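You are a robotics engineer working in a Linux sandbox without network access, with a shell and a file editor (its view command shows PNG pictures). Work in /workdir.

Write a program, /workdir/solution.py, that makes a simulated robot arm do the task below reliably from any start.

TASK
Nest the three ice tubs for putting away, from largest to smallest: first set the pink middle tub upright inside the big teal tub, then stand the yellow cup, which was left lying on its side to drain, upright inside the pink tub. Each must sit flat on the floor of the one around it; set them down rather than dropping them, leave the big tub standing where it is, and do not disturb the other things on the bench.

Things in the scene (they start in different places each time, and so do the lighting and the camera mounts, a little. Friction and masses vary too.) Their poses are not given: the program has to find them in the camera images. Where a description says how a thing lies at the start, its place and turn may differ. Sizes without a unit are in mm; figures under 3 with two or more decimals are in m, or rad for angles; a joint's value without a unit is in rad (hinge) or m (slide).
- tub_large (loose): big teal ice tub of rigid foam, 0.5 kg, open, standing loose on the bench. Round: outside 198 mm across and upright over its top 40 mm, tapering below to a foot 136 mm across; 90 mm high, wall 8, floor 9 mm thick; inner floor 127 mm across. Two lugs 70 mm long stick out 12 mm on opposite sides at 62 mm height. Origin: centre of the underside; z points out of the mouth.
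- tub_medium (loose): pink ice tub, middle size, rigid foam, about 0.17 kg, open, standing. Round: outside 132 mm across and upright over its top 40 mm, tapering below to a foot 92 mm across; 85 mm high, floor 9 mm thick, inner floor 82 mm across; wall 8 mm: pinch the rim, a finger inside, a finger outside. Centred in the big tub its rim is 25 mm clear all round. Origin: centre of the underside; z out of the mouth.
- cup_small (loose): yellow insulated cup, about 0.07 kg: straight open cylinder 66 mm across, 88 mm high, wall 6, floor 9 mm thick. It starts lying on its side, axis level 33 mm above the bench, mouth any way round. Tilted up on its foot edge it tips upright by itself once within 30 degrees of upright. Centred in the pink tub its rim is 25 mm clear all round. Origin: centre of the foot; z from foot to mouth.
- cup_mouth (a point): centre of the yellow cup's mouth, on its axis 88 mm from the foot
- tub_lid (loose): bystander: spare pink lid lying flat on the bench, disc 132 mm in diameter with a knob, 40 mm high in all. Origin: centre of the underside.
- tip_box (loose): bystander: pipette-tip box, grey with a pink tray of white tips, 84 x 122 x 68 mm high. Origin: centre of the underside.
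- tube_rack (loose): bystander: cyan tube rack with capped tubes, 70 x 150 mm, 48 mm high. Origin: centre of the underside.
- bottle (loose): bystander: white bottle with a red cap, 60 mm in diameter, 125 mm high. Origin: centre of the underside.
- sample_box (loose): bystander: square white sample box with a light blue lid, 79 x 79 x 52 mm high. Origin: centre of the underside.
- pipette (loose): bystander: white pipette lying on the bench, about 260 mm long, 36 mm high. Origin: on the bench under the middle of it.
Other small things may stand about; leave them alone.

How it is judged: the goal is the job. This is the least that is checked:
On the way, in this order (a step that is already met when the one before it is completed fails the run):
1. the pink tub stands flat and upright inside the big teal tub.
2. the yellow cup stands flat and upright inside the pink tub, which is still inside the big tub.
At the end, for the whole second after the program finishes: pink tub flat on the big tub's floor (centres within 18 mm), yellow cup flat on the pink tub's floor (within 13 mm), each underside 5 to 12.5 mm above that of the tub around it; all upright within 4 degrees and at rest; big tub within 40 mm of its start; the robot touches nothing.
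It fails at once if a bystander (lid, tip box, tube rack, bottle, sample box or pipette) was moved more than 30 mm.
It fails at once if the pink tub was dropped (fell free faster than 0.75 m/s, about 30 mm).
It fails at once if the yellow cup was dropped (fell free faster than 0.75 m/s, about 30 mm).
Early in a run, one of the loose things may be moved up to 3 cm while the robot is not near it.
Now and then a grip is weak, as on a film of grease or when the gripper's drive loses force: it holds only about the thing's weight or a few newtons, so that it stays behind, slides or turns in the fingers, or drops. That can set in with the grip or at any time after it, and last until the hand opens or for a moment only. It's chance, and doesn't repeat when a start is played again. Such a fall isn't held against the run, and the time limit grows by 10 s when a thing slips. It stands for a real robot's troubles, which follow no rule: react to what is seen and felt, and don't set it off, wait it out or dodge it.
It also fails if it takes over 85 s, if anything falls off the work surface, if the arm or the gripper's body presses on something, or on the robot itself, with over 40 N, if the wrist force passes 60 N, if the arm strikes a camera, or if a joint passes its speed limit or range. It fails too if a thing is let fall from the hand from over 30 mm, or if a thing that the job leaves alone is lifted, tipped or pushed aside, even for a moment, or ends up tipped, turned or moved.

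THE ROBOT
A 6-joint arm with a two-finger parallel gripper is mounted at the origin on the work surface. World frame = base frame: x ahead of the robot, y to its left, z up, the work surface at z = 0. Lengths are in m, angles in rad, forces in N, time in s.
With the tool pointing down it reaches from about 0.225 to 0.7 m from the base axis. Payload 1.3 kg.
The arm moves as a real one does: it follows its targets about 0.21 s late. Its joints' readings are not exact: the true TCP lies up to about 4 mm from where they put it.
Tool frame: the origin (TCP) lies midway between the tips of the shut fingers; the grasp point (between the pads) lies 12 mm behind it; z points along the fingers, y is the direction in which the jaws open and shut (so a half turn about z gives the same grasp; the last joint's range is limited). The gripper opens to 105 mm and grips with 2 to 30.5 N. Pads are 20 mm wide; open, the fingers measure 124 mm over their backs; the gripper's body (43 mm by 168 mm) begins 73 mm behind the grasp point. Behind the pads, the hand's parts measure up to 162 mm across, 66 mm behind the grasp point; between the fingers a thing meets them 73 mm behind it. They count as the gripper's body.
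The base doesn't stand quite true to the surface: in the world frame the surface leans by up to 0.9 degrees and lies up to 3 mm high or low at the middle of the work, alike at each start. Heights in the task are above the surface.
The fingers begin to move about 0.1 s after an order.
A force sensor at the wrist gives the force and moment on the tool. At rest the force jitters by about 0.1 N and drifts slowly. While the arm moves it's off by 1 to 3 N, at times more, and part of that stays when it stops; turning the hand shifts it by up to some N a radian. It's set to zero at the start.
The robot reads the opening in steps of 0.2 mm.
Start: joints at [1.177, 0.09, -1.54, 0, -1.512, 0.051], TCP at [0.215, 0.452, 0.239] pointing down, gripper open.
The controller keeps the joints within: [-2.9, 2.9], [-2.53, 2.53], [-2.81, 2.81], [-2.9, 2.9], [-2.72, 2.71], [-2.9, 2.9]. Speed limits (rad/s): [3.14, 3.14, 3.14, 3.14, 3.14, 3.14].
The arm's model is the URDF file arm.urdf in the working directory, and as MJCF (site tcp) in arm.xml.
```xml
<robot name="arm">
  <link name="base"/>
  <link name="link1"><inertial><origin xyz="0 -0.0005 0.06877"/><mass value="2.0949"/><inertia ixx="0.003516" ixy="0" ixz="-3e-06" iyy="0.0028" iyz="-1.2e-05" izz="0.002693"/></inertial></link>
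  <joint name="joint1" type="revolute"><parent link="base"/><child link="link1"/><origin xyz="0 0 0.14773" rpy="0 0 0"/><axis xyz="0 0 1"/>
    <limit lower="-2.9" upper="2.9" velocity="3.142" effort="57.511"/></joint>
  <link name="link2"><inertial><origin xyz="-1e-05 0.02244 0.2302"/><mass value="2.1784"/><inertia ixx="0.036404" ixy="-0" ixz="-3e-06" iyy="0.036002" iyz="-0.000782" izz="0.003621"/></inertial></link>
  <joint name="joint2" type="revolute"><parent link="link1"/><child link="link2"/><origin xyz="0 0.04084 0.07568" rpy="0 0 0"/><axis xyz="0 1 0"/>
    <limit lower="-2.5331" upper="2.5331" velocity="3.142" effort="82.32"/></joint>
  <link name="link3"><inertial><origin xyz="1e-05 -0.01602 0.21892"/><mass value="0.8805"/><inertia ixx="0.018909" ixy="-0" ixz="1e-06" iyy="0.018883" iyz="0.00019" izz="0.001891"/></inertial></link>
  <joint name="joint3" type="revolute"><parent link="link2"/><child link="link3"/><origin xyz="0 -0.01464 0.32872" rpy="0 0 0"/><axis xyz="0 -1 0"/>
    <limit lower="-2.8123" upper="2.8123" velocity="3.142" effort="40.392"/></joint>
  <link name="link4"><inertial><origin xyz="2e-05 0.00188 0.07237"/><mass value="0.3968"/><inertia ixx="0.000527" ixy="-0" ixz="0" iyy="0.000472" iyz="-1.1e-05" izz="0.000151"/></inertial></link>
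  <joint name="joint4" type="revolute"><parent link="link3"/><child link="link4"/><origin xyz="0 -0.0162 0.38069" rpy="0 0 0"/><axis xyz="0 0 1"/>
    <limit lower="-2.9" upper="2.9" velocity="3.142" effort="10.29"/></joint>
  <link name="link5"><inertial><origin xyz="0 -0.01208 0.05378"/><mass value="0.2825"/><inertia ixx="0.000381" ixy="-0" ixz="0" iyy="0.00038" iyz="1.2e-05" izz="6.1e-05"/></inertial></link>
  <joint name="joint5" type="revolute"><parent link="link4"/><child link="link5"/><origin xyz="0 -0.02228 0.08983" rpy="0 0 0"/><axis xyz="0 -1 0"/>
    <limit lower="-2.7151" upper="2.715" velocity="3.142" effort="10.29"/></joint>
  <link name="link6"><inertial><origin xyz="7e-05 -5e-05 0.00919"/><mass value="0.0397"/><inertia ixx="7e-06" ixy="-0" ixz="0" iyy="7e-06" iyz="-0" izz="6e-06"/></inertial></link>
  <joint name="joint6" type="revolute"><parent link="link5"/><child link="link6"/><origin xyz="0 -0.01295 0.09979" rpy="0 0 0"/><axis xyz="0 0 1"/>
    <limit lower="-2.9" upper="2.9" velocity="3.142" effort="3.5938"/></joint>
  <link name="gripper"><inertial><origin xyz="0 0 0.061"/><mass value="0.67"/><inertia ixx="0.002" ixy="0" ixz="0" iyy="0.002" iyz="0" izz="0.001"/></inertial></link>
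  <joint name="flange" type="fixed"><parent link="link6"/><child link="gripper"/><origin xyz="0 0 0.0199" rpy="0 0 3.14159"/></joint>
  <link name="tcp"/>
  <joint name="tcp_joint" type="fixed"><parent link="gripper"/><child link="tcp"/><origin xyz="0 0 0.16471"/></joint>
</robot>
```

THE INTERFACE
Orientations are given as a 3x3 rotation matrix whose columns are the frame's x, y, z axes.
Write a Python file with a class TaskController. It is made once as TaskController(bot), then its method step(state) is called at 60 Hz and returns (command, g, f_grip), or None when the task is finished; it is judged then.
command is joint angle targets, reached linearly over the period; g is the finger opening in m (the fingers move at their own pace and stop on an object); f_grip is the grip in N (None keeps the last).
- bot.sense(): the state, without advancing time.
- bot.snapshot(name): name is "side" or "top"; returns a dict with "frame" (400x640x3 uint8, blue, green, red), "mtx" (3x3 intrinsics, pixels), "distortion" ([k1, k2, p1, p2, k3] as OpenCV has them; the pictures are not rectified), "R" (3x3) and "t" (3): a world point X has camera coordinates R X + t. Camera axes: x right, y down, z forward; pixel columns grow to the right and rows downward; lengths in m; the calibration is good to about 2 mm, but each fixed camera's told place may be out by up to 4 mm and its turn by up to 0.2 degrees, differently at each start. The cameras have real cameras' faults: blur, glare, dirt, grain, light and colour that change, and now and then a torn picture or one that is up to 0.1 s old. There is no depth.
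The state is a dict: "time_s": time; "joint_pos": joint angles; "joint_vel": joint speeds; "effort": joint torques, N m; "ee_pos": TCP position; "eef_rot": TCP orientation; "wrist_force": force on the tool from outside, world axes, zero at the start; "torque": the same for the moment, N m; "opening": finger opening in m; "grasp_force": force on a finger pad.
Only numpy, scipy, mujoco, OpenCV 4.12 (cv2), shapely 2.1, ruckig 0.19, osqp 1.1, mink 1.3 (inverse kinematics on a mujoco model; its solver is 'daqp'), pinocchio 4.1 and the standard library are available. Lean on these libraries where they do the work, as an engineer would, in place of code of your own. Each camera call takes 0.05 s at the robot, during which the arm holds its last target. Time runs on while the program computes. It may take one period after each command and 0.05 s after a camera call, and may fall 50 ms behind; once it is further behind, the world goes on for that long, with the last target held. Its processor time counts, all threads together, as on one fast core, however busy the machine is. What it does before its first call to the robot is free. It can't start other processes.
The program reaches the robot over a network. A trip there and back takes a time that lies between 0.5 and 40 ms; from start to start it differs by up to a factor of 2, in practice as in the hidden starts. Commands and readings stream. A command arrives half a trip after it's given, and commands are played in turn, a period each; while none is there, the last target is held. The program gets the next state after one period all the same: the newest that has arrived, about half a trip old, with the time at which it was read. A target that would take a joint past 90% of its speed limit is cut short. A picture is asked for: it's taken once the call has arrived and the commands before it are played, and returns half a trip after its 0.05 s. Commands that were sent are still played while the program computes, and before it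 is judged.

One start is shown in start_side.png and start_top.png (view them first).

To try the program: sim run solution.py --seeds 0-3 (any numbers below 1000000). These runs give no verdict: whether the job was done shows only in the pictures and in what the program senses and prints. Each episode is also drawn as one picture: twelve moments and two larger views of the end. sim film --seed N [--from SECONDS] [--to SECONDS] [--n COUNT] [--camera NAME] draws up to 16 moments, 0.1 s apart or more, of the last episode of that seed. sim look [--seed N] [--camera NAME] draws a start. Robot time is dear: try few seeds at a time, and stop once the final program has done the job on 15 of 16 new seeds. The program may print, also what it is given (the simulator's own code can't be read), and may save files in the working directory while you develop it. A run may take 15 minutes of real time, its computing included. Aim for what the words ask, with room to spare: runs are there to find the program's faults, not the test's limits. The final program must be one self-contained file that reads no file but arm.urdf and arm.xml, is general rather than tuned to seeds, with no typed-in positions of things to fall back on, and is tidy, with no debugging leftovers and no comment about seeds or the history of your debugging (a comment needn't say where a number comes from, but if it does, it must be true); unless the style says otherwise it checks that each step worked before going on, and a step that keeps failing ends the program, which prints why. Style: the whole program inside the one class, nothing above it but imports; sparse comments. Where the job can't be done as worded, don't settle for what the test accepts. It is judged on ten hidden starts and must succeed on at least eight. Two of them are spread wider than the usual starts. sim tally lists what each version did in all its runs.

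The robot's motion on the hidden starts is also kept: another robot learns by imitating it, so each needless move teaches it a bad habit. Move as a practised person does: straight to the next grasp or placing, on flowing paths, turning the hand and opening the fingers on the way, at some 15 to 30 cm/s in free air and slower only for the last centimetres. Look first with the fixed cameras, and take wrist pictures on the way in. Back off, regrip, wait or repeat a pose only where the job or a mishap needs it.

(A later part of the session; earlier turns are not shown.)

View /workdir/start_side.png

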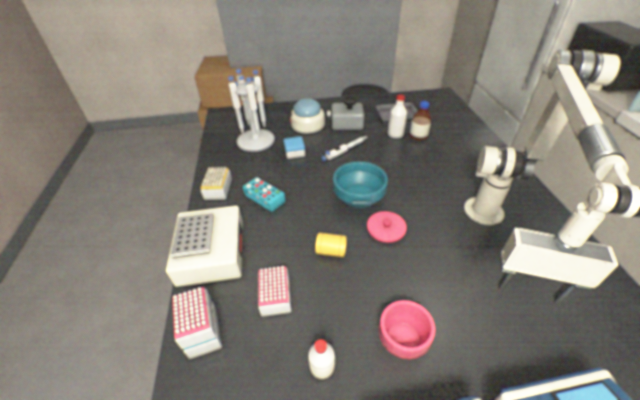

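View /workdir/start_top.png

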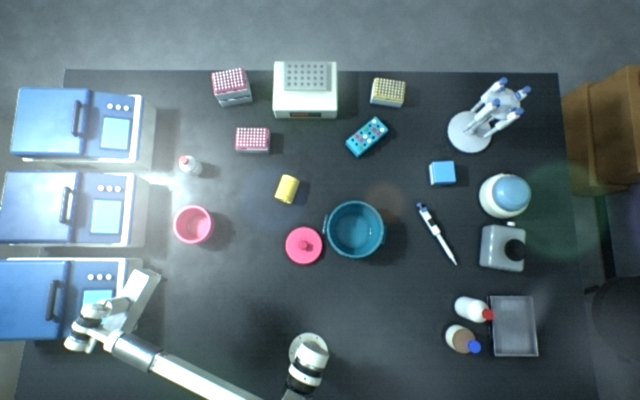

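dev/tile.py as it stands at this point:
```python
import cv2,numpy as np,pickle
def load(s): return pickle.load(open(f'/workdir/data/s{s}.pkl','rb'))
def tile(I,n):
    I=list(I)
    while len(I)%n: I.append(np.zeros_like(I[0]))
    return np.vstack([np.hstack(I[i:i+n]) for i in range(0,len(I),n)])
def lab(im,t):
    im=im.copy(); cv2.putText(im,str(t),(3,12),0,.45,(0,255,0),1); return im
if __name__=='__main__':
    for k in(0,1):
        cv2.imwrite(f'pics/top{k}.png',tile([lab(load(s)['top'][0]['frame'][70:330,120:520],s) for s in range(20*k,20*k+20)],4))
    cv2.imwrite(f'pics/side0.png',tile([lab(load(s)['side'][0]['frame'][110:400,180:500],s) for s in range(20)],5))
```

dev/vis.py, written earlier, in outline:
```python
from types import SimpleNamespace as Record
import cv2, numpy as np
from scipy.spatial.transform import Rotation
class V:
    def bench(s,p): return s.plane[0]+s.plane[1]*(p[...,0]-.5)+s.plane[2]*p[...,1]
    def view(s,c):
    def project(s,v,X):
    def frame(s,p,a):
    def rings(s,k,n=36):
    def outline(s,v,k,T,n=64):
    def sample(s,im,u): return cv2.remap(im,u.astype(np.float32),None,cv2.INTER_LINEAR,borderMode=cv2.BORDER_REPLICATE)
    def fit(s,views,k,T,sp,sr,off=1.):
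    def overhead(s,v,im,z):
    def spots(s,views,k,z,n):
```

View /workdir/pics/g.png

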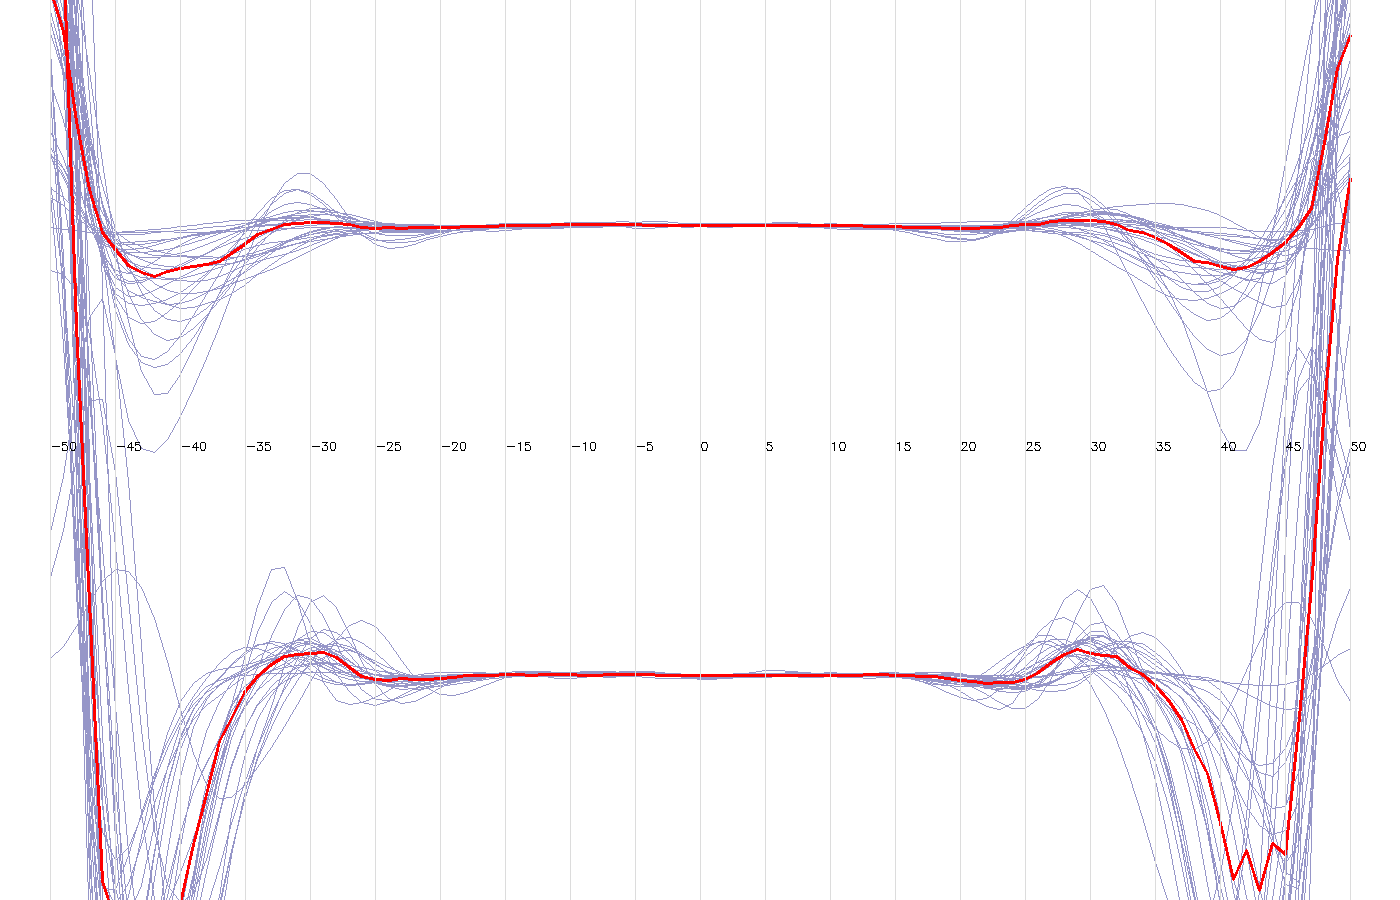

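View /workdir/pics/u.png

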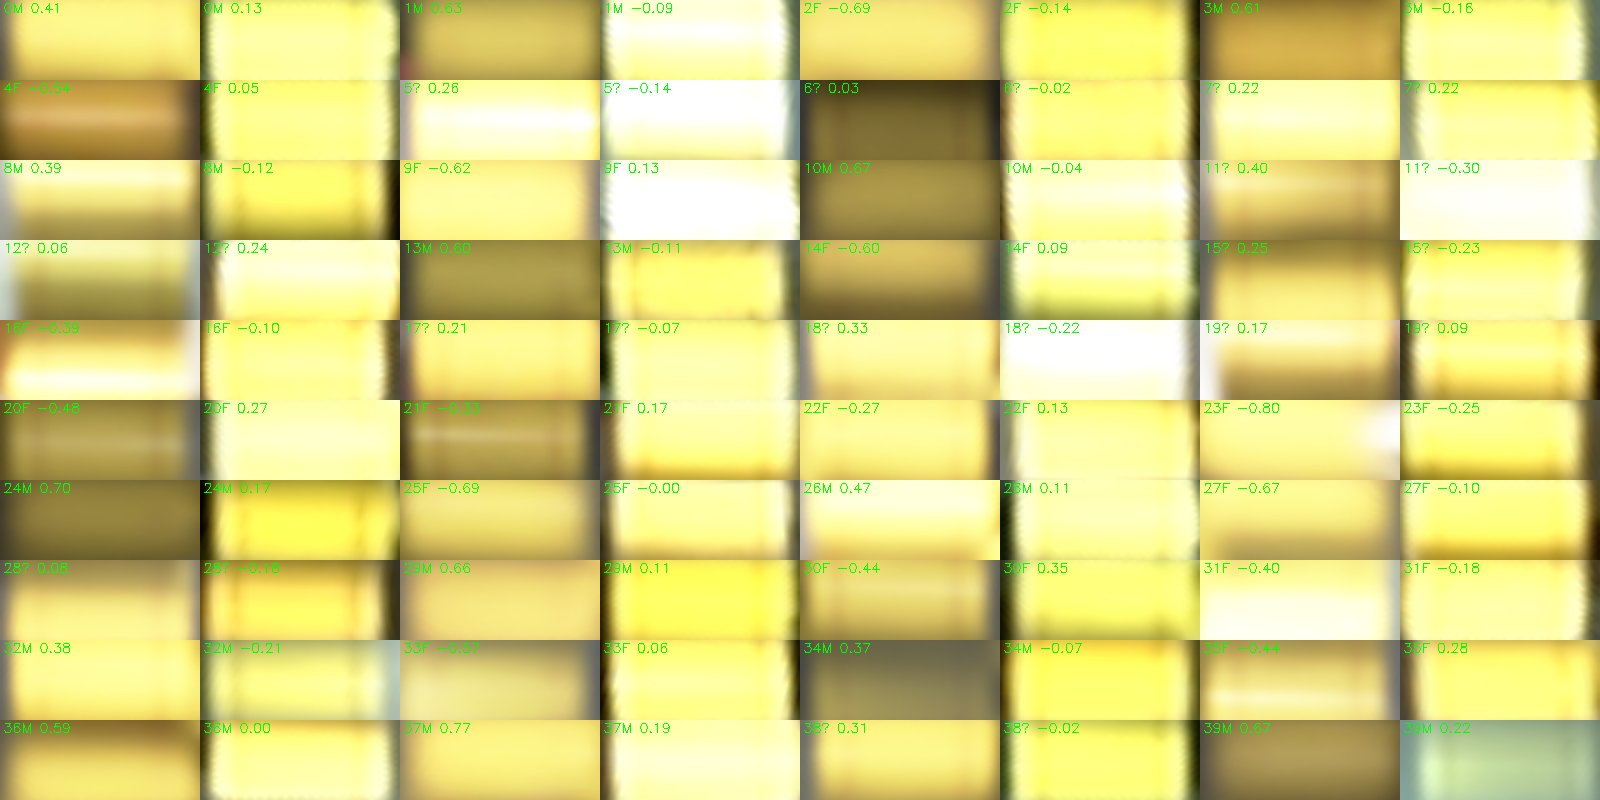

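```bash
cd /workdir; cat > dev/t3.py <<'E'
from tile import *; from vis import *; import time
from scipy.special import ndtr
np.set_printoptions(precision=2,suppress=True,linewidth=200)
v=V(); cups=pickle.load(open('data/cups.pkl','rb'))
L=dict(zip(range(40),"MMFMF???MFM??MF?F???FFFFMFMF?MFFMFMFMM?M"))
I=[];rows=[]
def hollow(w,T,off,blur):
    c,a=T[:3,3],T[:3,2]; e=w.eye-c; px=np.linalg.norm(e)/345; e/=np.linalg.norm(e); sg=np.sign(e@a); a=a*sg; c=c+.044*a
    e=w.eye-c; e/=np.linalg.norm(e); cs=e@a
    n=e-cs*a; n/=np.linalg.norm(n); b=np.cross(a,n)
    y,x=np.mgrid[-40:41,-40:41]*1e-3
    U=v.project(w,c+x[...,None]*b+y[...,None]*n)
    P=v.sample(w.image.astype(np.float32),U+off)
    lum=P[...,1:].mean(2); r=np.hypot(x,y)
    t=np.linspace(0,np.pi,40)[:,None]
    D=[np.linalg.norm(U[:,:,None]-v.project(w,c+.033*(np.cos(t)*b+k*np.sin(t)*n)),axis=-1).min(2) for k in(1,-1)]
    m=(r<.03)&(D[1]>min(1.5,.6*D[1][r<.03].max()))
    near,far=ndtr(-D[0][m]/blur),ndtr(-D[1][m]/blur); xx=x[m]/.033; yy=y[m]/.033
    A=np.c_[np.ones(m.sum()),near,near*xx,near*xx**2,far,far*xx]; z=lum[m]/lum[m].mean()-1
    def res(A): return (z-A@np.linalg.solve(A.T@A/len(z)+2e-4*np.eye(A.shape[1]),A.T@z/len(z))).std()
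    im=np.clip(128+400*(lum/lum[m].mean()-1),0,255).astype(np.uint8); im=cv2.cvtColor(cv2.resize(im,(162,162)),8); cv2.circle(im,(81,81),66,(0,0,255))
    return sg,cs,100*res(A),100*z.std(),im
for s in range(40):
    d=load(s); vs=[v.view(d[n][0]) for n in('side','top')]
    for m,w in enumerate(vs):
        f=v.fit([w],'cup',cups[s].pose,[1e-4]*3,[1e-4,1e-4,.02],3)
        sg,cs,h,h0,im=hollow(w,f.pose,f.off[0,:2],[1.3,.9][m])
        if m==0: s0=sg
        l=L[s] if sg==s0 else {'M':'F','F':'M','?':'?'}[L[s]]
        if cs>.1: I.append((m,cs,lab(im,f'{s}{"st"[m]} {l} {cs:.2f} {h:.1f}'))); rows.append((m,round(cs,2),s,l,round(h,1),round(h0,1)))
for r in sorted(rows): print(*r)
cv2.imwrite('pics/u.png',tile([i[2] for i in sorted(I,key=lambda i:i[:2])],10))
E
python dev/t3.py
```

View /workdir/pics/u.png

```text
0 0.13 19 ? 3.4 19.4
0 0.17 17 ? 1.4 6.3
0 0.18 7 ? 1.1 3.5
0 0.21 15 ? 5.9 22.3
0 0.22 5 ? 4.0 8.4
0 0.23 22 F 0.7 3.1
0 0.28 38 ? 5.7 23.0
0 0.29 18 ? 9.2 15.2
0 0.29 21 F 6.6 25.2
0 0.33 34 M 6.8 8.0
0 0.34 32 M 3.9 5.0
0 0.35 16 F 9.1 21.4
0 0.36 8 M 5.3 20.0
0 0.37 11 ? 3.4 11.9
0 0.37 31 F 0.2 0.4
0 0.38 0 M 3.3 4.6
0 0.4 30 F 5.4 14.5
0 0.4 35 F 4.4 13.9
0 0.44 20 F 4.2 16.6
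0 0.44 26 M 10.1 12.2
0 0.51 4 F 6.7 26.8
0 0.54 33 F 2.6 6.1
0 0.57 36 M 17.5 22.1
0 0.58 3 M 10.7 11.5
0 0.58 13 M 8.4 9.1
0 0.58 14 F 6.1 18.7
0 0.59 9 F 3.1 6.7
0 0.6 1 M 9.2 27.2
0 0.64 29 M 6.2 7.6
0 0.65 10 M 17.4 22.7
0 0.66 27 F 1.1 2.2
0 0.66 39 M 7.2 20.7
0 0.67 2 F 1.5 4.1
0 0.67 25 F 5.5 19.4
0 0.69 24 M 9.0 9.9
0 0.76 37 M 9.6 10.5
0 0.79 23 F 8.5 22.8
1 0.1 0 M 2.6 4.2
1 0.1 5 ? 1.5 3.8
1 0.11 2 F 1.6 3.9
1 0.13 3 F 2.7 6.5
1 0.13 24 M 3.2 8.1
1 0.14 21 M 2.1 7.3
1 0.15 28 ? 2.9 14.5
1 0.15 31 F 1.4 3.0
1 0.16 37 M 0.1 0.1
1 0.18 32 F 3.7 17.8
1 0.18 39 M 1.3 7.2
1 0.19 7 ? 5.3 13.2
1 0.19 18 ? 1.5 2.4
1 0.2 15 ? 6.8 18.2
1 0.21 12 ? 5.7 9.9
1 0.22 23 F 9.4 23.1
1 0.24 20 M 0.3 0.4
1 0.25 35 M 6.2 13.5
1 0.27 11 ? 0.2 0.2
1 0.32 30 M 11.2 13.8
```

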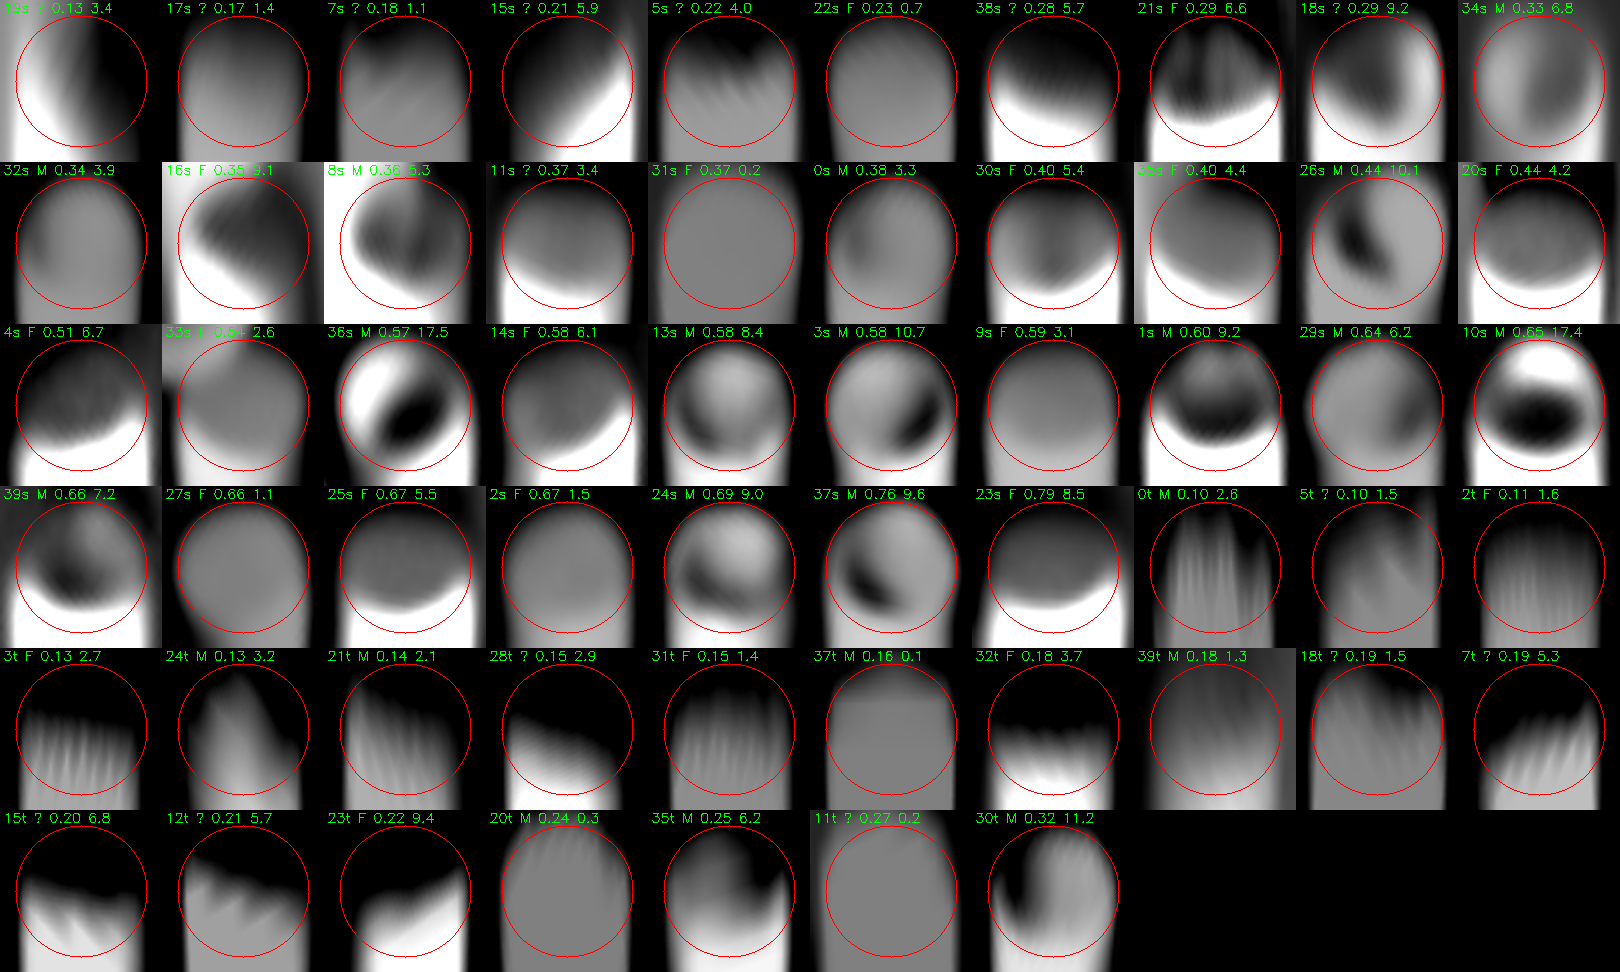

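```bash
cd /workdir; cat > dev/t4.py <<'E'
from tile import *; from vis import *; import time
from scipy.optimize import least_squares
cv2.setNumThreads(1)
np.set_printoptions(precision=2,suppress=True,linewidth=200)
v=V(); cups=pickle.load(open('data/cups.pkl','rb'))
L=dict(zip(range(40),"MMFMF???MFMF?MF?F?M?FFFFMFMF?MFFMFMFMMFM"))
I=[];rows=[]
def hollow(w,T,off):
    c,a=T[:3,3],T[:3,2]; sg=np.sign((w.eye-c)@a); a=a*sg; c=c+.044*a
    e=w.eye-c; px=np.linalg.norm(e)/.345; e/=np.linalg.norm(e); cs=e@a
    b=np.cross(a,e); b/=np.linalg.norm(b); n=np.cross(e,b)
    h=1.5; y,x=np.mgrid[-33*cs-18:33*cs+12:h,-45:45.1:h].astype(np.float32)
    lum=v.sample(w.image,v.project(w,c+1e-3*(x[...,None]*b+y[...,None]*n))+off)[...,1:].mean(2)
    half=lambda x,r:cs*np.sqrt(np.maximum(r*r-x*x,0))
    m=(abs(x)<33)&(abs(y+2)<half(x,33)+5); z=lum[m]/np.percentile(lum[m],80)
    soft=lambda d:np.clip(d/h+.5,0,1)
    def res(p,hole):
        u=x-p[0]; t=y-p[1]-p[2]*x/33; k=half(u,33)*(1+p[4]/33/max(cs,.2)); s=u/33
        barrel=soft(-k-t)*soft(33-abs(u)); face=soft(k-t)-soft(-k-t); back=1-barrel-face
        B=[face,back,back*s,back*s*s]+[barrel*s**i for i in range(5)]
        if hole:
            k=half(u,27); o=soft(k-t)-soft(-k-t); B+=[o,o*s,o*t/33/cs,o*s*s]
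        A=cv2.GaussianBlur(np.dstack(B).astype(np.float32),(15,15),(px*1.1+p[3])/h)[m].astype(float)
        r=z-A@np.linalg.solve(A.T@A+1e-3*np.eye(len(B)),A.T@z)
        return np.r_[r/np.sqrt(len(r)),.001*p]
    t0=time.time()
    f=least_squares(lambda p:res(p-10,0),np.full(5,10.),diff_step=.02,max_nfev=5); p=f.x-10
    r0=res(p,0)[:-5]; r1=res(p,1)[:-5]
    im=np.zeros(x.shape); im[m]=r0*np.sqrt(m.sum()); 
    inn=(abs(y-p[1])<half(x-p[0],27)); 
    pic=np.vstack([np.clip(128+1500*im,0,255),np.clip(128+300*(lum/lum[m].mean()-1),0,255)]).astype(np.uint8)
    return sg,cs,100*np.linalg.norm(r0),100*np.linalg.norm(r1),100*np.linalg.norm(r0-r1),cv2.cvtColor(cv2.resize(pic,(160,200)),8),p,time.time()-t0
for s in range(40):
    d=load(s); vs=[v.view(d[n][0]) for n in('side','top')]
    for m,w in enumerate(vs):
        f=v.fit([w],'cup',cups[s].pose,[1e-4]*3,[1e-4,1e-4,.02],3)
        sg,cs,r0,r1,h,im,p,t=hollow(w,f.pose,f.off[0,:2])
        if m==0: s0=sg
        l=L[s] if sg==s0 else {'M':'F','F':'M','?':'?'}[L[s]]
        if cs>.1: I.append((m,cs,lab(im,f'{s}{"st"[m]} {l} {cs:.2f} {h:.1f}'))); rows.append((m,round(cs,2),s,l,f'gain {h:.2f} left {r1:.2f} ratio {h/r1:.2f}',str(p),round(t,3)))
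for r in sorted(rows): print(*r)
cv2.imwrite('pics/u.png',tile([i[2] for i in sorted(I,key=lambda i:i[:2])],10))
E
OMP_NUM_THREADS=1 python dev/t4.py
```

```text
0 0.13 19 ? gain 1.16 left 1.30 ratio 0.90 [ 0.17  0.22 -1.38  0.92 -5.26] 0.016
0 0.17 17 ? gain 0.62 left 0.75 ratio 0.82 [-0.31  1.91 -1.11  0.12 -2.22] 0.017
0 0.18 7 ? gain 0.75 left 1.79 ratio 0.42 [-1.05  1.04 -0.41  0.32 -5.19] 0.014
0 0.21 15 ? gain 0.22 left 0.85 ratio 0.26 [ 0.57  0.53  3.73  0.14 -2.27] 0.016
0 0.22 5 ? gain 0.97 left 1.32 ratio 0.74 [ 0.32  1.7   0.56 -0.35 -7.25] 0.019
0 0.23 22 F gain 0.45 left 0.85 ratio 0.53 [-0.12  0.61 -0.2   0.08 -0.97] 0.017
0 0.28 38 F gain 0.44 left 0.66 ratio 0.67 [ 1.21  1.36 -1.6  -0.04 -3.  ] 0.023
0 0.29 18 M gain 1.94 left 4.57 ratio 0.42 [-1.34  7.08  4.87  2.55  1.9 ] 0.018
0 0.29 21 F gain 0.74 left 2.10 ratio 0.35 [ 0.73  0.08  1.48  0.4  -0.53] 0.02
0 0.33 34 M gain 4.28 left 2.23 ratio 1.92 [-1.25  0.41 -0.83 -0.64 -0.88] 0.021
0 0.34 32 M gain 1.80 left 1.52 ratio 1.19 [ 0.48 -2.1   1.98  2.04  5.14] 0.025
0 0.35 16 F gain 0.96 left 2.10 ratio 0.46 [ 6.97  2.66 -0.61  0.15 -3.42] 0.026
0 0.36 8 M gain 0.55 left 2.08 ratio 0.26 [ 3.14 -0.25 -1.21 -0.12 -2.88] 0.023
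0 0.37 11 F gain 0.93 left 0.84 ratio 1.10 [ 0.06 -0.08 -0.21  0.59 -1.43] 0.023
0 0.37 31 F gain 0.23 left 0.52 ratio 0.44 [-0.3  -0.07 -0.69 -0.86  1.46] 0.016
0 0.38 0 M gain 2.16 left 1.41 ratio 1.53 [0.1  0.54 2.84 0.59 0.17] 0.031
0 0.4 30 F gain 2.39 left 1.23 ratio 1.94 [-1.19  0.08 -0.44  0.39 -1.52] 0.022
0 0.4 35 F gain 0.80 left 1.59 ratio 0.51 [ 0.93 -0.27 -1.25  0.24 -2.77] 0.026
0 0.44 20 F gain 0.49 left 1.41 ratio 0.35 [-0.6  -0.56 -0.02  0.8  -1.85] 0.03
0 0.44 26 M gain 5.51 left 4.87 ratio 1.13 [-2.72  0.4   2.56  1.37 -7.25] 0.021
0 0.51 4 F gain 0.53 left 1.46 ratio 0.36 [ 0.6   0.65  3.72  1.17 -2.14] 0.025
0 0.54 33 F gain 0.66 left 2.19 ratio 0.30 [ 4.4   0.64  4.    1.07 -4.25] 0.029
0 0.57 36 M gain 11.45 left 5.50 ratio 2.08 [-2.66  0.78  1.2  -1.4  -0.78] 0.029
0 0.58 3 M gain 6.66 left 3.26 ratio 2.04 [-0.95  0.8  -1.93 -0.62 -1.26] 0.025
0 0.58 13 M gain 4.89 left 2.72 ratio 1.80 [-0.63  0.36  2.84  0.51 -0.35] 0.025
0 0.58 14 F gain 1.19 left 1.19 ratio 1.00 [-0.98  0.08  3.02  1.03 -2.92] 0.029
0 0.59 9 F gain 0.59 left 1.02 ratio 0.58 [-0.67  2.78 -0.09  1.35 -4.88] 0.026
0 0.6 1 M gain 2.16 left 2.60 ratio 0.83 [1.82 4.77 0.64 0.27 1.31] 0.028
0 0.64 29 M gain 4.40 left 2.41 ratio 1.83 [-3.64  0.53 -3.19  0.21 -0.73] 0.028
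0 0.65 10 M gain 10.09 left 6.75 ratio 1.50 [ 0.14  0.45  0.29 -0.93 -1.56] 0.026
0 0.66 27 F gain 0.63 left 0.96 ratio 0.65 [-0.44 -0.05  1.94  0.14 -0.67] 0.028
0 0.66 39 M gain 2.86 left 2.07 ratio 1.38 [2.02 4.13 1.74 0.53 0.58] 0.024
0 0.67 2 F gain 0.45 left 1.01 ratio 0.44 [ 0.24  1.27  2.44  1.13 -2.63] 0.032
0 0.67 25 F gain 0.66 left 1.13 ratio 0.58 [-0.97  0.43  0.48  0.92 -3.53] 0.028
0 0.69 24 M gain 5.01 left 3.69 ratio 1.36 [-0.    2.11  1.05  0.52  0.51] 0.029
0 0.76 37 M gain 6.23 left 3.78 ratio 1.65 [ 1.31  2.34  3.38 -0.47 -1.22] 0.033
0 0.79 23 F gain 0.55 left 1.14 ratio 0.48 [-0.06  0.35  2.17  0.41 -7.87] 0.031
1 0.1 0 M gain 0.97 left 3.09 ratio 0.31 [-0.54 -1.89 -0.62 -0.64  4.07] 0.02
1 0.1 5 ? gain 0.38 left 1.68 ratio 0.23 [ 0.61  0.48  2.4  -0.89 -4.83] 0.016
1 0.11 2 F gain 0.34 left 1.05 ratio 0.32 [ 0.7   1.04 -0.27 -0.56 -2.92] 0.011
1 0.13 3 F gain 0.48 left 1.53 ratio 0.32 [ 0.1  -0.75 -0.64 -1.01 -4.39] 0.017
1 0.13 24 M gain 2.74 left 1.88 ratio 1.46 [-0.68  0.32 -2.23  0.22 -2.  ] 0.017
1 0.14 21 M gain 0.37 left 1.26 ratio 0.29 [ 2.    1.38 -1.91 -1.31 -3.96] 0.018
1 0.15 28 ? gain 0.20 left 1.16 ratio 0.17 [ 1.36  1.12 -0.93 -1.25 -2.09] 0.017
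1 0.15 31 F gain 0.75 left 1.47 ratio 0.51 [ 0.65  0.27 -0.47 -0.5  -3.09] 0.017
1 0.16 37 M gain 0.23 left 1.28 ratio 0.18 [-0.22 -0.11  0.27 -1.92  1.15] 0.02
1 0.18 32 F gain 0.92 left 1.15 ratio 0.80 [ 1.21  1.1   0.48 -1.2  -2.01] 0.018
1 0.18 39 M gain 0.64 left 0.80 ratio 0.80 [ 0.28  1.74  0.45 -1.59 -1.09] 0.015
1 0.19 7 ? gain 1.41 left 2.69 ratio 0.52 [-1.79  0.21  2.09 -1.31 -5.37] 0.019
1 0.19 18 F gain 1.63 left 2.10 ratio 0.78 [ 0.93  2.77 -0.78 -1.75 -4.03] 0.018
1 0.2 15 ? gain 1.32 left 2.44 ratio 0.54 [ 1.99  0.01 -1.01 -1.85 -7.15] 0.013
1 0.21 12 ? gain 1.18 left 1.70 ratio 0.70 [ 1.93  2.81 -2.31 -1.82 -3.94] 0.017
1 0.22 23 F gain 1.12 left 2.00 ratio 0.56 [-1.87  0.14  1.88 -0.71 -7.67] 0.018
1 0.24 20 M gain 0.30 left 1.30 ratio 0.23 [-0.66 -0.93 -1.06 -1.67  3.52] 0.022
1 0.25 35 M gain 2.66 left 2.16 ratio 1.23 [-1.37  2.22 -2.   -1.21 -1.98] 0.023
1 0.27 11 M gain 0.13 left 0.77 ratio 0.17 [-0.24 -0.85 -0.7  -1.92  2.9 ] 0.026
1 0.32 30 M gain 4.42 left 4.49 ratio 0.98 [ 1.37  2.69  6.69  0.69 -0.77] 0.017
```

```bash
cd /workdir; cat > dev/t5.py <<'E'
from tile import *; from vis import *; import time
cv2.setNumThreads(1); np.set_printoptions(precision=3,suppress=True,linewidth=200)
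v=V(); I=[]
for s in range(40):
    d=load(s); vs=[v.view(d[n][0]) for n in('side','top')]; t=time.time()
    tear=[np.abs(cv2.blur(d[n][0]['frame'].astype(np.float32)-d[n][1]['frame'],(3,3))).max().round() for n in('side','top')]
    fg=[];red=[]
    for w in vs:
        im=cv2.GaussianBlur(w.image,(0,0),1); bg=cv2.resize(cv2.medianBlur(im[::4,::4].copy(),21),(640,400))
        df=im.astype(np.float32)-bg; b,g,r=cv2.split(df)
        f=(np.maximum(np.maximum(b,g),r)-np.minimum(np.minimum(b,g),r)>25)|(b+g+r>75)
        fg.append(f.astype(np.float32))
        b,g,r=cv2.split(im.astype(np.float32)); red.append(np.maximum(r-np.maximum(g,b)-abs(g-b),0))
    occ=np.max([np.min([v.overhead(w,f,z) for w,f in zip(vs,fg)],0) for z in(.02,.045)],0)>.5
    occ=cv2.morphologyEx(occ.astype(np.uint8),cv2.MORPH_OPEN,np.ones((2,2)))
    m=[]
    for w,r in zip(vs,red):
        o=cv2.GaussianBlur(v.overhead(w,r,.117),(0,0),1.2); ring=cv2.circle(np.zeros((17,17),np.uint8),(8,8),8,1)
        m.append(np.maximum(o-cv2.dilate(o,ring),0))
    m=np.sqrt(m[0]*m[1]); out=[]
    for _ in range(3):
        i,j=np.unravel_index(m.argmax(),m.shape); out.append(np.r_[v.CORNER+v.CELL*np.array([i,j]),m[i,j].round()]); cv2.circle(m,(int(j),int(i)),10,0,-1)
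    print(s,*tear,*out,round(time.time()-t,3))
    if s in(0,3,4,6,9,11,14,15,29,32,37,39):
        im=cv2.resize(v.overhead(vs[1],vs[1].image,.0),None,fx=2,fy=2); cv2.drawContours(im,cv2.findContours(cv2.resize(occ,None,fx=2,fy=2),1,1)[0],-1,(0,255,0))
        for y in(-.5,.5): cv2.line(im,(int((y+.62)*400),0),(int((y+.62)*400),300),(0,0,255))
        cv2.line(im,(0,280),(500,280),(0,0,255)); I.append(im[::-1,::-1])
cv2.imwrite('pics/f.png',tile(I,3))
cv2.imwrite('pics/g.png',np.hstack([cv2.resize(load(s)['side'][0]['frame'][170:330,480:640],None,fx=5,fy=5,interpolation=2) for s in(18,31)]))
E
OMP_NUM_THREADS=1 python dev/t5.py; sim look --seed 1 --camera foo
```

View /workdir/pics/f.png

View /workdir/pics/g.png

```text
0 19.0 17.0 [ 0.655  0.515 98.   ] [0.41  0.325 5.   ] [ 0.1  -0.62  0.  ] 0.032
1 13.0 18.0 [ 0.635  0.475 90.   ] [ 0.1  -0.62  0.  ] [ 0.1  -0.62  0.  ] 0.02
2 13.0 29.0 [ 0.695  0.455 65.   ] [0.79 0.26 1.  ] [ 0.1  -0.62  0.  ] 0.018
3 6.0 10.0 [ 0.665  0.42  12.   ] [ 0.1  -0.62  0.  ] [ 0.1  -0.62  0.  ] 0.021
4 15.0 13.0 [ 0.635  0.45  87.   ] [0.825 0.04  2.   ] [0.4   0.085 0.   ] 0.019
5 10.0 12.0 [ 0.64  0.43 47.  ] [0.82  0.035 0.   ] [ 0.1  -0.62  0.  ] 0.017
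6 22.0 28.0 [ 0.64  0.49 81.  ] [ 0.1   -0.515  3.   ] [ 0.44 -0.47  0.  ] 0.018
7 10.0 17.0 [ 0.64  0.43 94.  ] [0.415 0.38  6.   ] [ 0.1  -0.52  0.  ] 0.018
8 17.0 25.0 [ 0.6   0.42 96.  ] [ 0.335 -0.25   1.   ] [ 0.1  -0.62  0.  ] 0.022
9 14.0 57.0 [ 0.675  0.445 60.   ] [0.845 0.025 3.   ] [0.37 0.25 1.  ] 0.021
10 17.0 25.0 [ 0.635  0.445 81.   ] [ 0.1 -0.5  4. ] [ 0.1  -0.62  0.  ] 0.017
11 51.0 34.0 [ 0.63  0.47 79.  ] [0.845 0.005 0.   ] [ 0.1  -0.62  0.  ] 0.017
12 27.0 15.0 [ 0.695  0.495 89.   ] [ 0.1  -0.62  0.  ] [ 0.1  -0.62  0.  ] 0.02
13 6.0 24.0 [ 0.665  0.475 70.   ] [ 0.1 -0.5  2. ] [ 0.1  -0.62  0.  ] 0.02
14 9.0 24.0 [ 0.62  0.43 88.  ] [ 0.1  -0.62  0.  ] [ 0.1  -0.62  0.  ] 0.016
15 10.0 8.0 [ 0.62   0.425 99.   ] [ 0.1  -0.62  0.  ] [ 0.1  -0.62  0.  ] 0.016
16 14.0 30.0 [  0.625   0.475 108.   ] [ 0.1  -0.51  2.  ] [0.485 0.215 1.   ] 0.016
17 18.0 11.0 [ 0.655  0.46  90.   ] [ 0.1  -0.62  0.  ] [ 0.1  -0.62  0.  ] 0.018
18 255.0 20.0 [ 0.67   0.415 66.   ] [ 0.57  -0.155  4.   ] [ 0.1  -0.62  0.  ] 0.018
19 14.0 19.0 [ 0.645  0.47  93.   ] [ 0.1  -0.51  5.  ] [ 0.1  -0.62  0.  ] 0.018
20 5.0 39.0 [ 0.68   0.435 71.   ] [ 0.1  -0.62  0.  ] [ 0.1  -0.62  0.  ] 0.018
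21 17.0 12.0 [ 0.655  0.485 87.   ] [ 0.1  -0.51  5.  ] [0.845 0.13  1.   ] 0.021
22 6.0 27.0 [  0.665   0.485 101.   ] [ 0.1 -0.5  2. ] [ 0.1  -0.62  0.  ] 0.018
23 14.0 15.0 [ 0.645  0.465 94.   ] [ 0.1  -0.62  0.  ] [ 0.1  -0.62  0.  ] 0.017
24 11.0 9.0 [ 0.64  0.44 41.  ] [ 0.1  -0.62  0.  ] [ 0.1  -0.62  0.  ] 0.018
25 29.0 20.0 [ 0.645  0.44  99.   ] [ 0.1   -0.505  5.   ] [0.315 0.28  2.   ] 0.018
26 142.0 11.0 [ 0.63   0.425 72.   ] [ 0.145 -0.595  3.   ] [ 0.1  -0.62  0.  ] 0.02
27 17.0 12.0 [  0.785   0.535 104.   ] [ 0.43 -0.32  0.  ] [ 0.1  -0.62  0.  ] 0.021
28 8.0 8.0 [ 0.62  0.46 96.  ] [ 0.1   -0.505  3.   ] [ 0.1  -0.62  0.  ] 0.024
29 23.0 13.0 [ 0.69   0.425 12.   ] [ 0.1  -0.62  0.  ] [ 0.1  -0.62  0.  ] 0.019
30 11.0 19.0 [ 0.63   0.455 84.   ] [ 0.1  -0.62  0.  ] [ 0.1  -0.62  0.  ] 0.016
31 28.0 26.0 [ 0.685  0.42  61.   ] [ 0.1  -0.62  0.  ] [ 0.1  -0.62  0.  ] 0.02
32 16.0 33.0 [ 0.635  0.445 73.   ] [ 0.1  -0.62  0.  ] [ 0.1  -0.62  0.  ] 0.022
33 40.0 41.0 [  0.65   0.45 100.  ] [0.475 0.225 2.   ] [ 0.1  -0.62  0.  ] 0.017
34 10.0 8.0 [ 0.635  0.43  93.   ] [0.795 0.205 2.   ] [ 0.1  -0.62  0.  ] 0.017
35 30.0 10.0 [  0.62    0.465 101.   ] [ 0.1  -0.49  2.  ] [ 0.1  -0.62  0.  ] 0.02
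36 11.0 8.0 [  0.605   0.41  103.   ] [ 0.1  -0.51  2.  ] [ 0.1  -0.62  0.  ] 0.016
37 22.0 128.0 [ 0.63   0.415 64.   ] [ 0.1 -0.5  4. ] [ 0.1  -0.62  0.  ] 0.018
38 13.0 15.0 [ 0.65   0.445 80.   ] [0.71  0.255 1.   ] [ 0.1  -0.62  0.  ] 0.023
39 7.0 11.0 [ 0.655  0.45  69.   ] [ 0.1  -0.62  0.  ] [ 0.1  -0.62  0.  ] 0.029
refused: cameras: side, top
```

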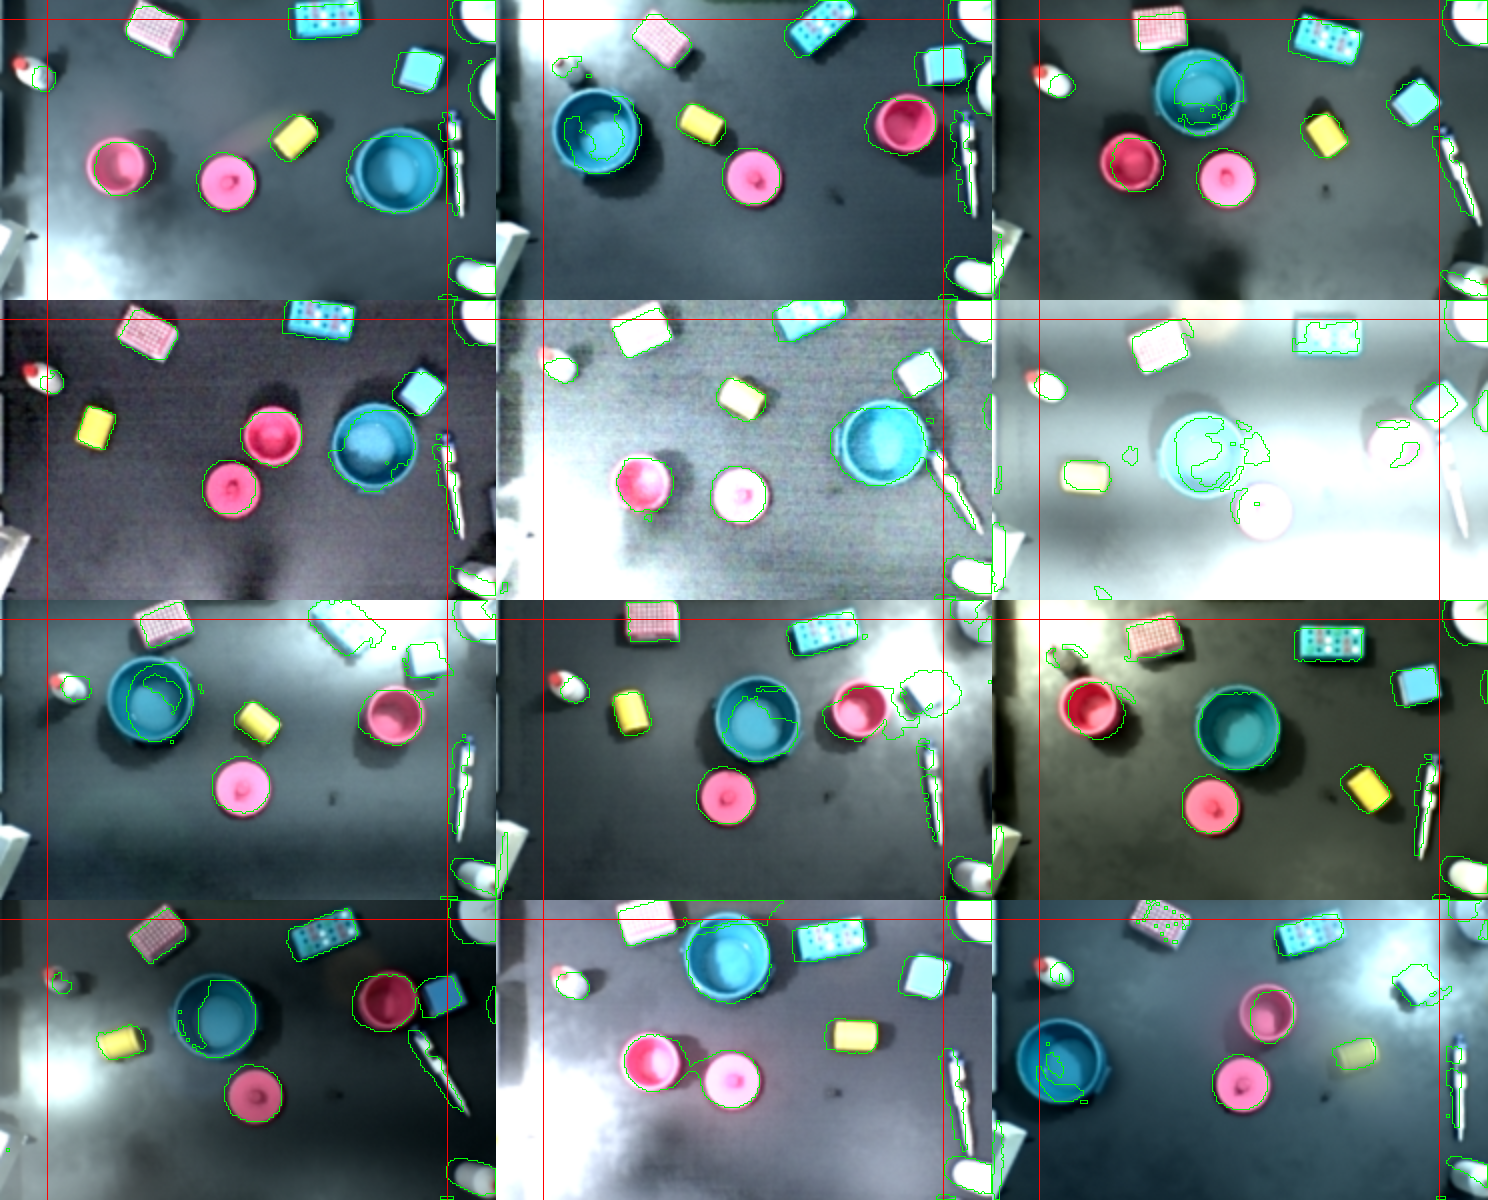

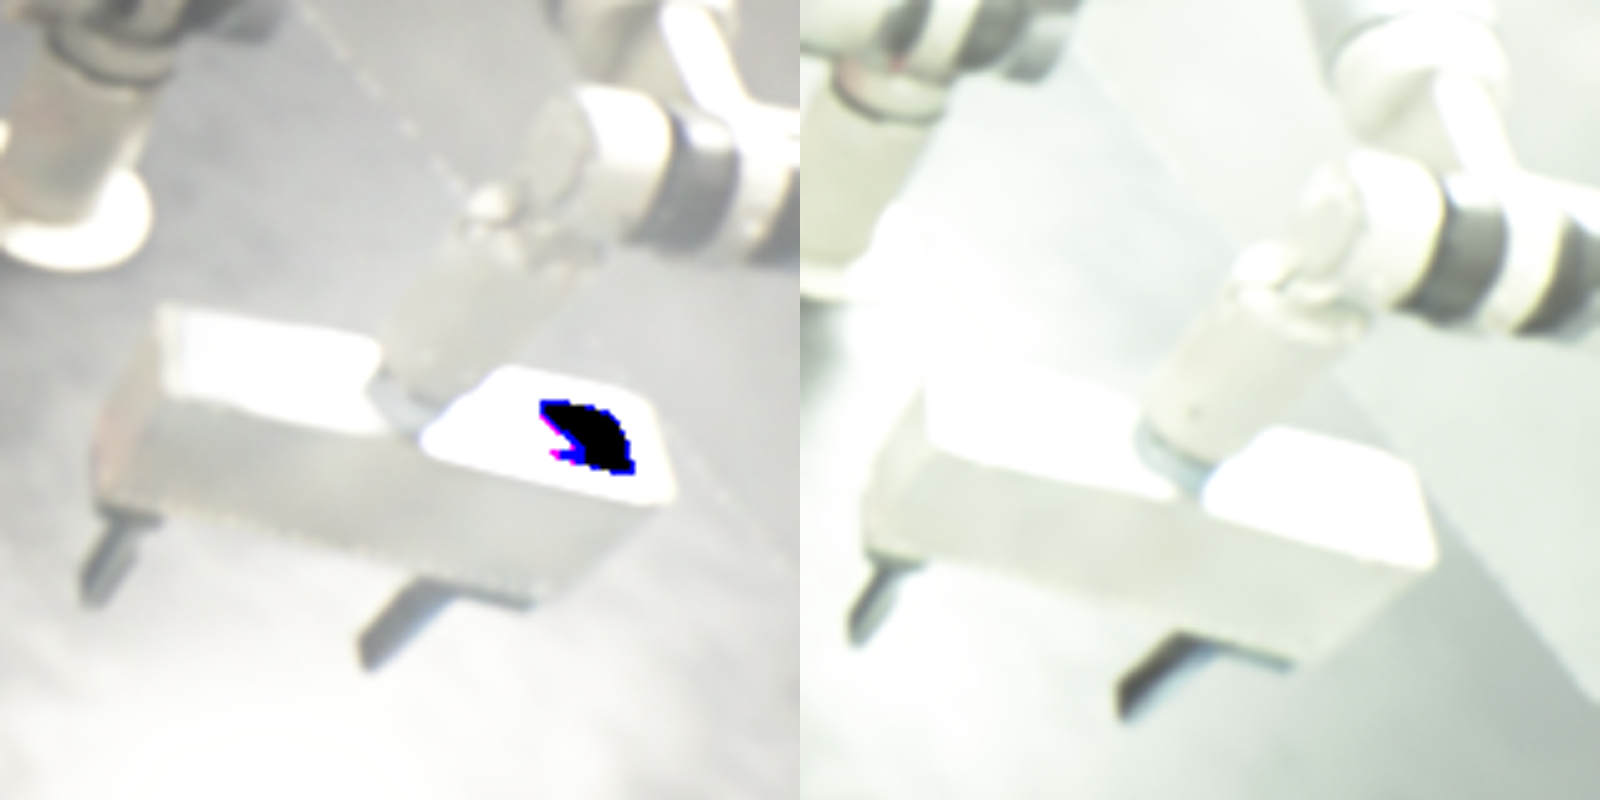

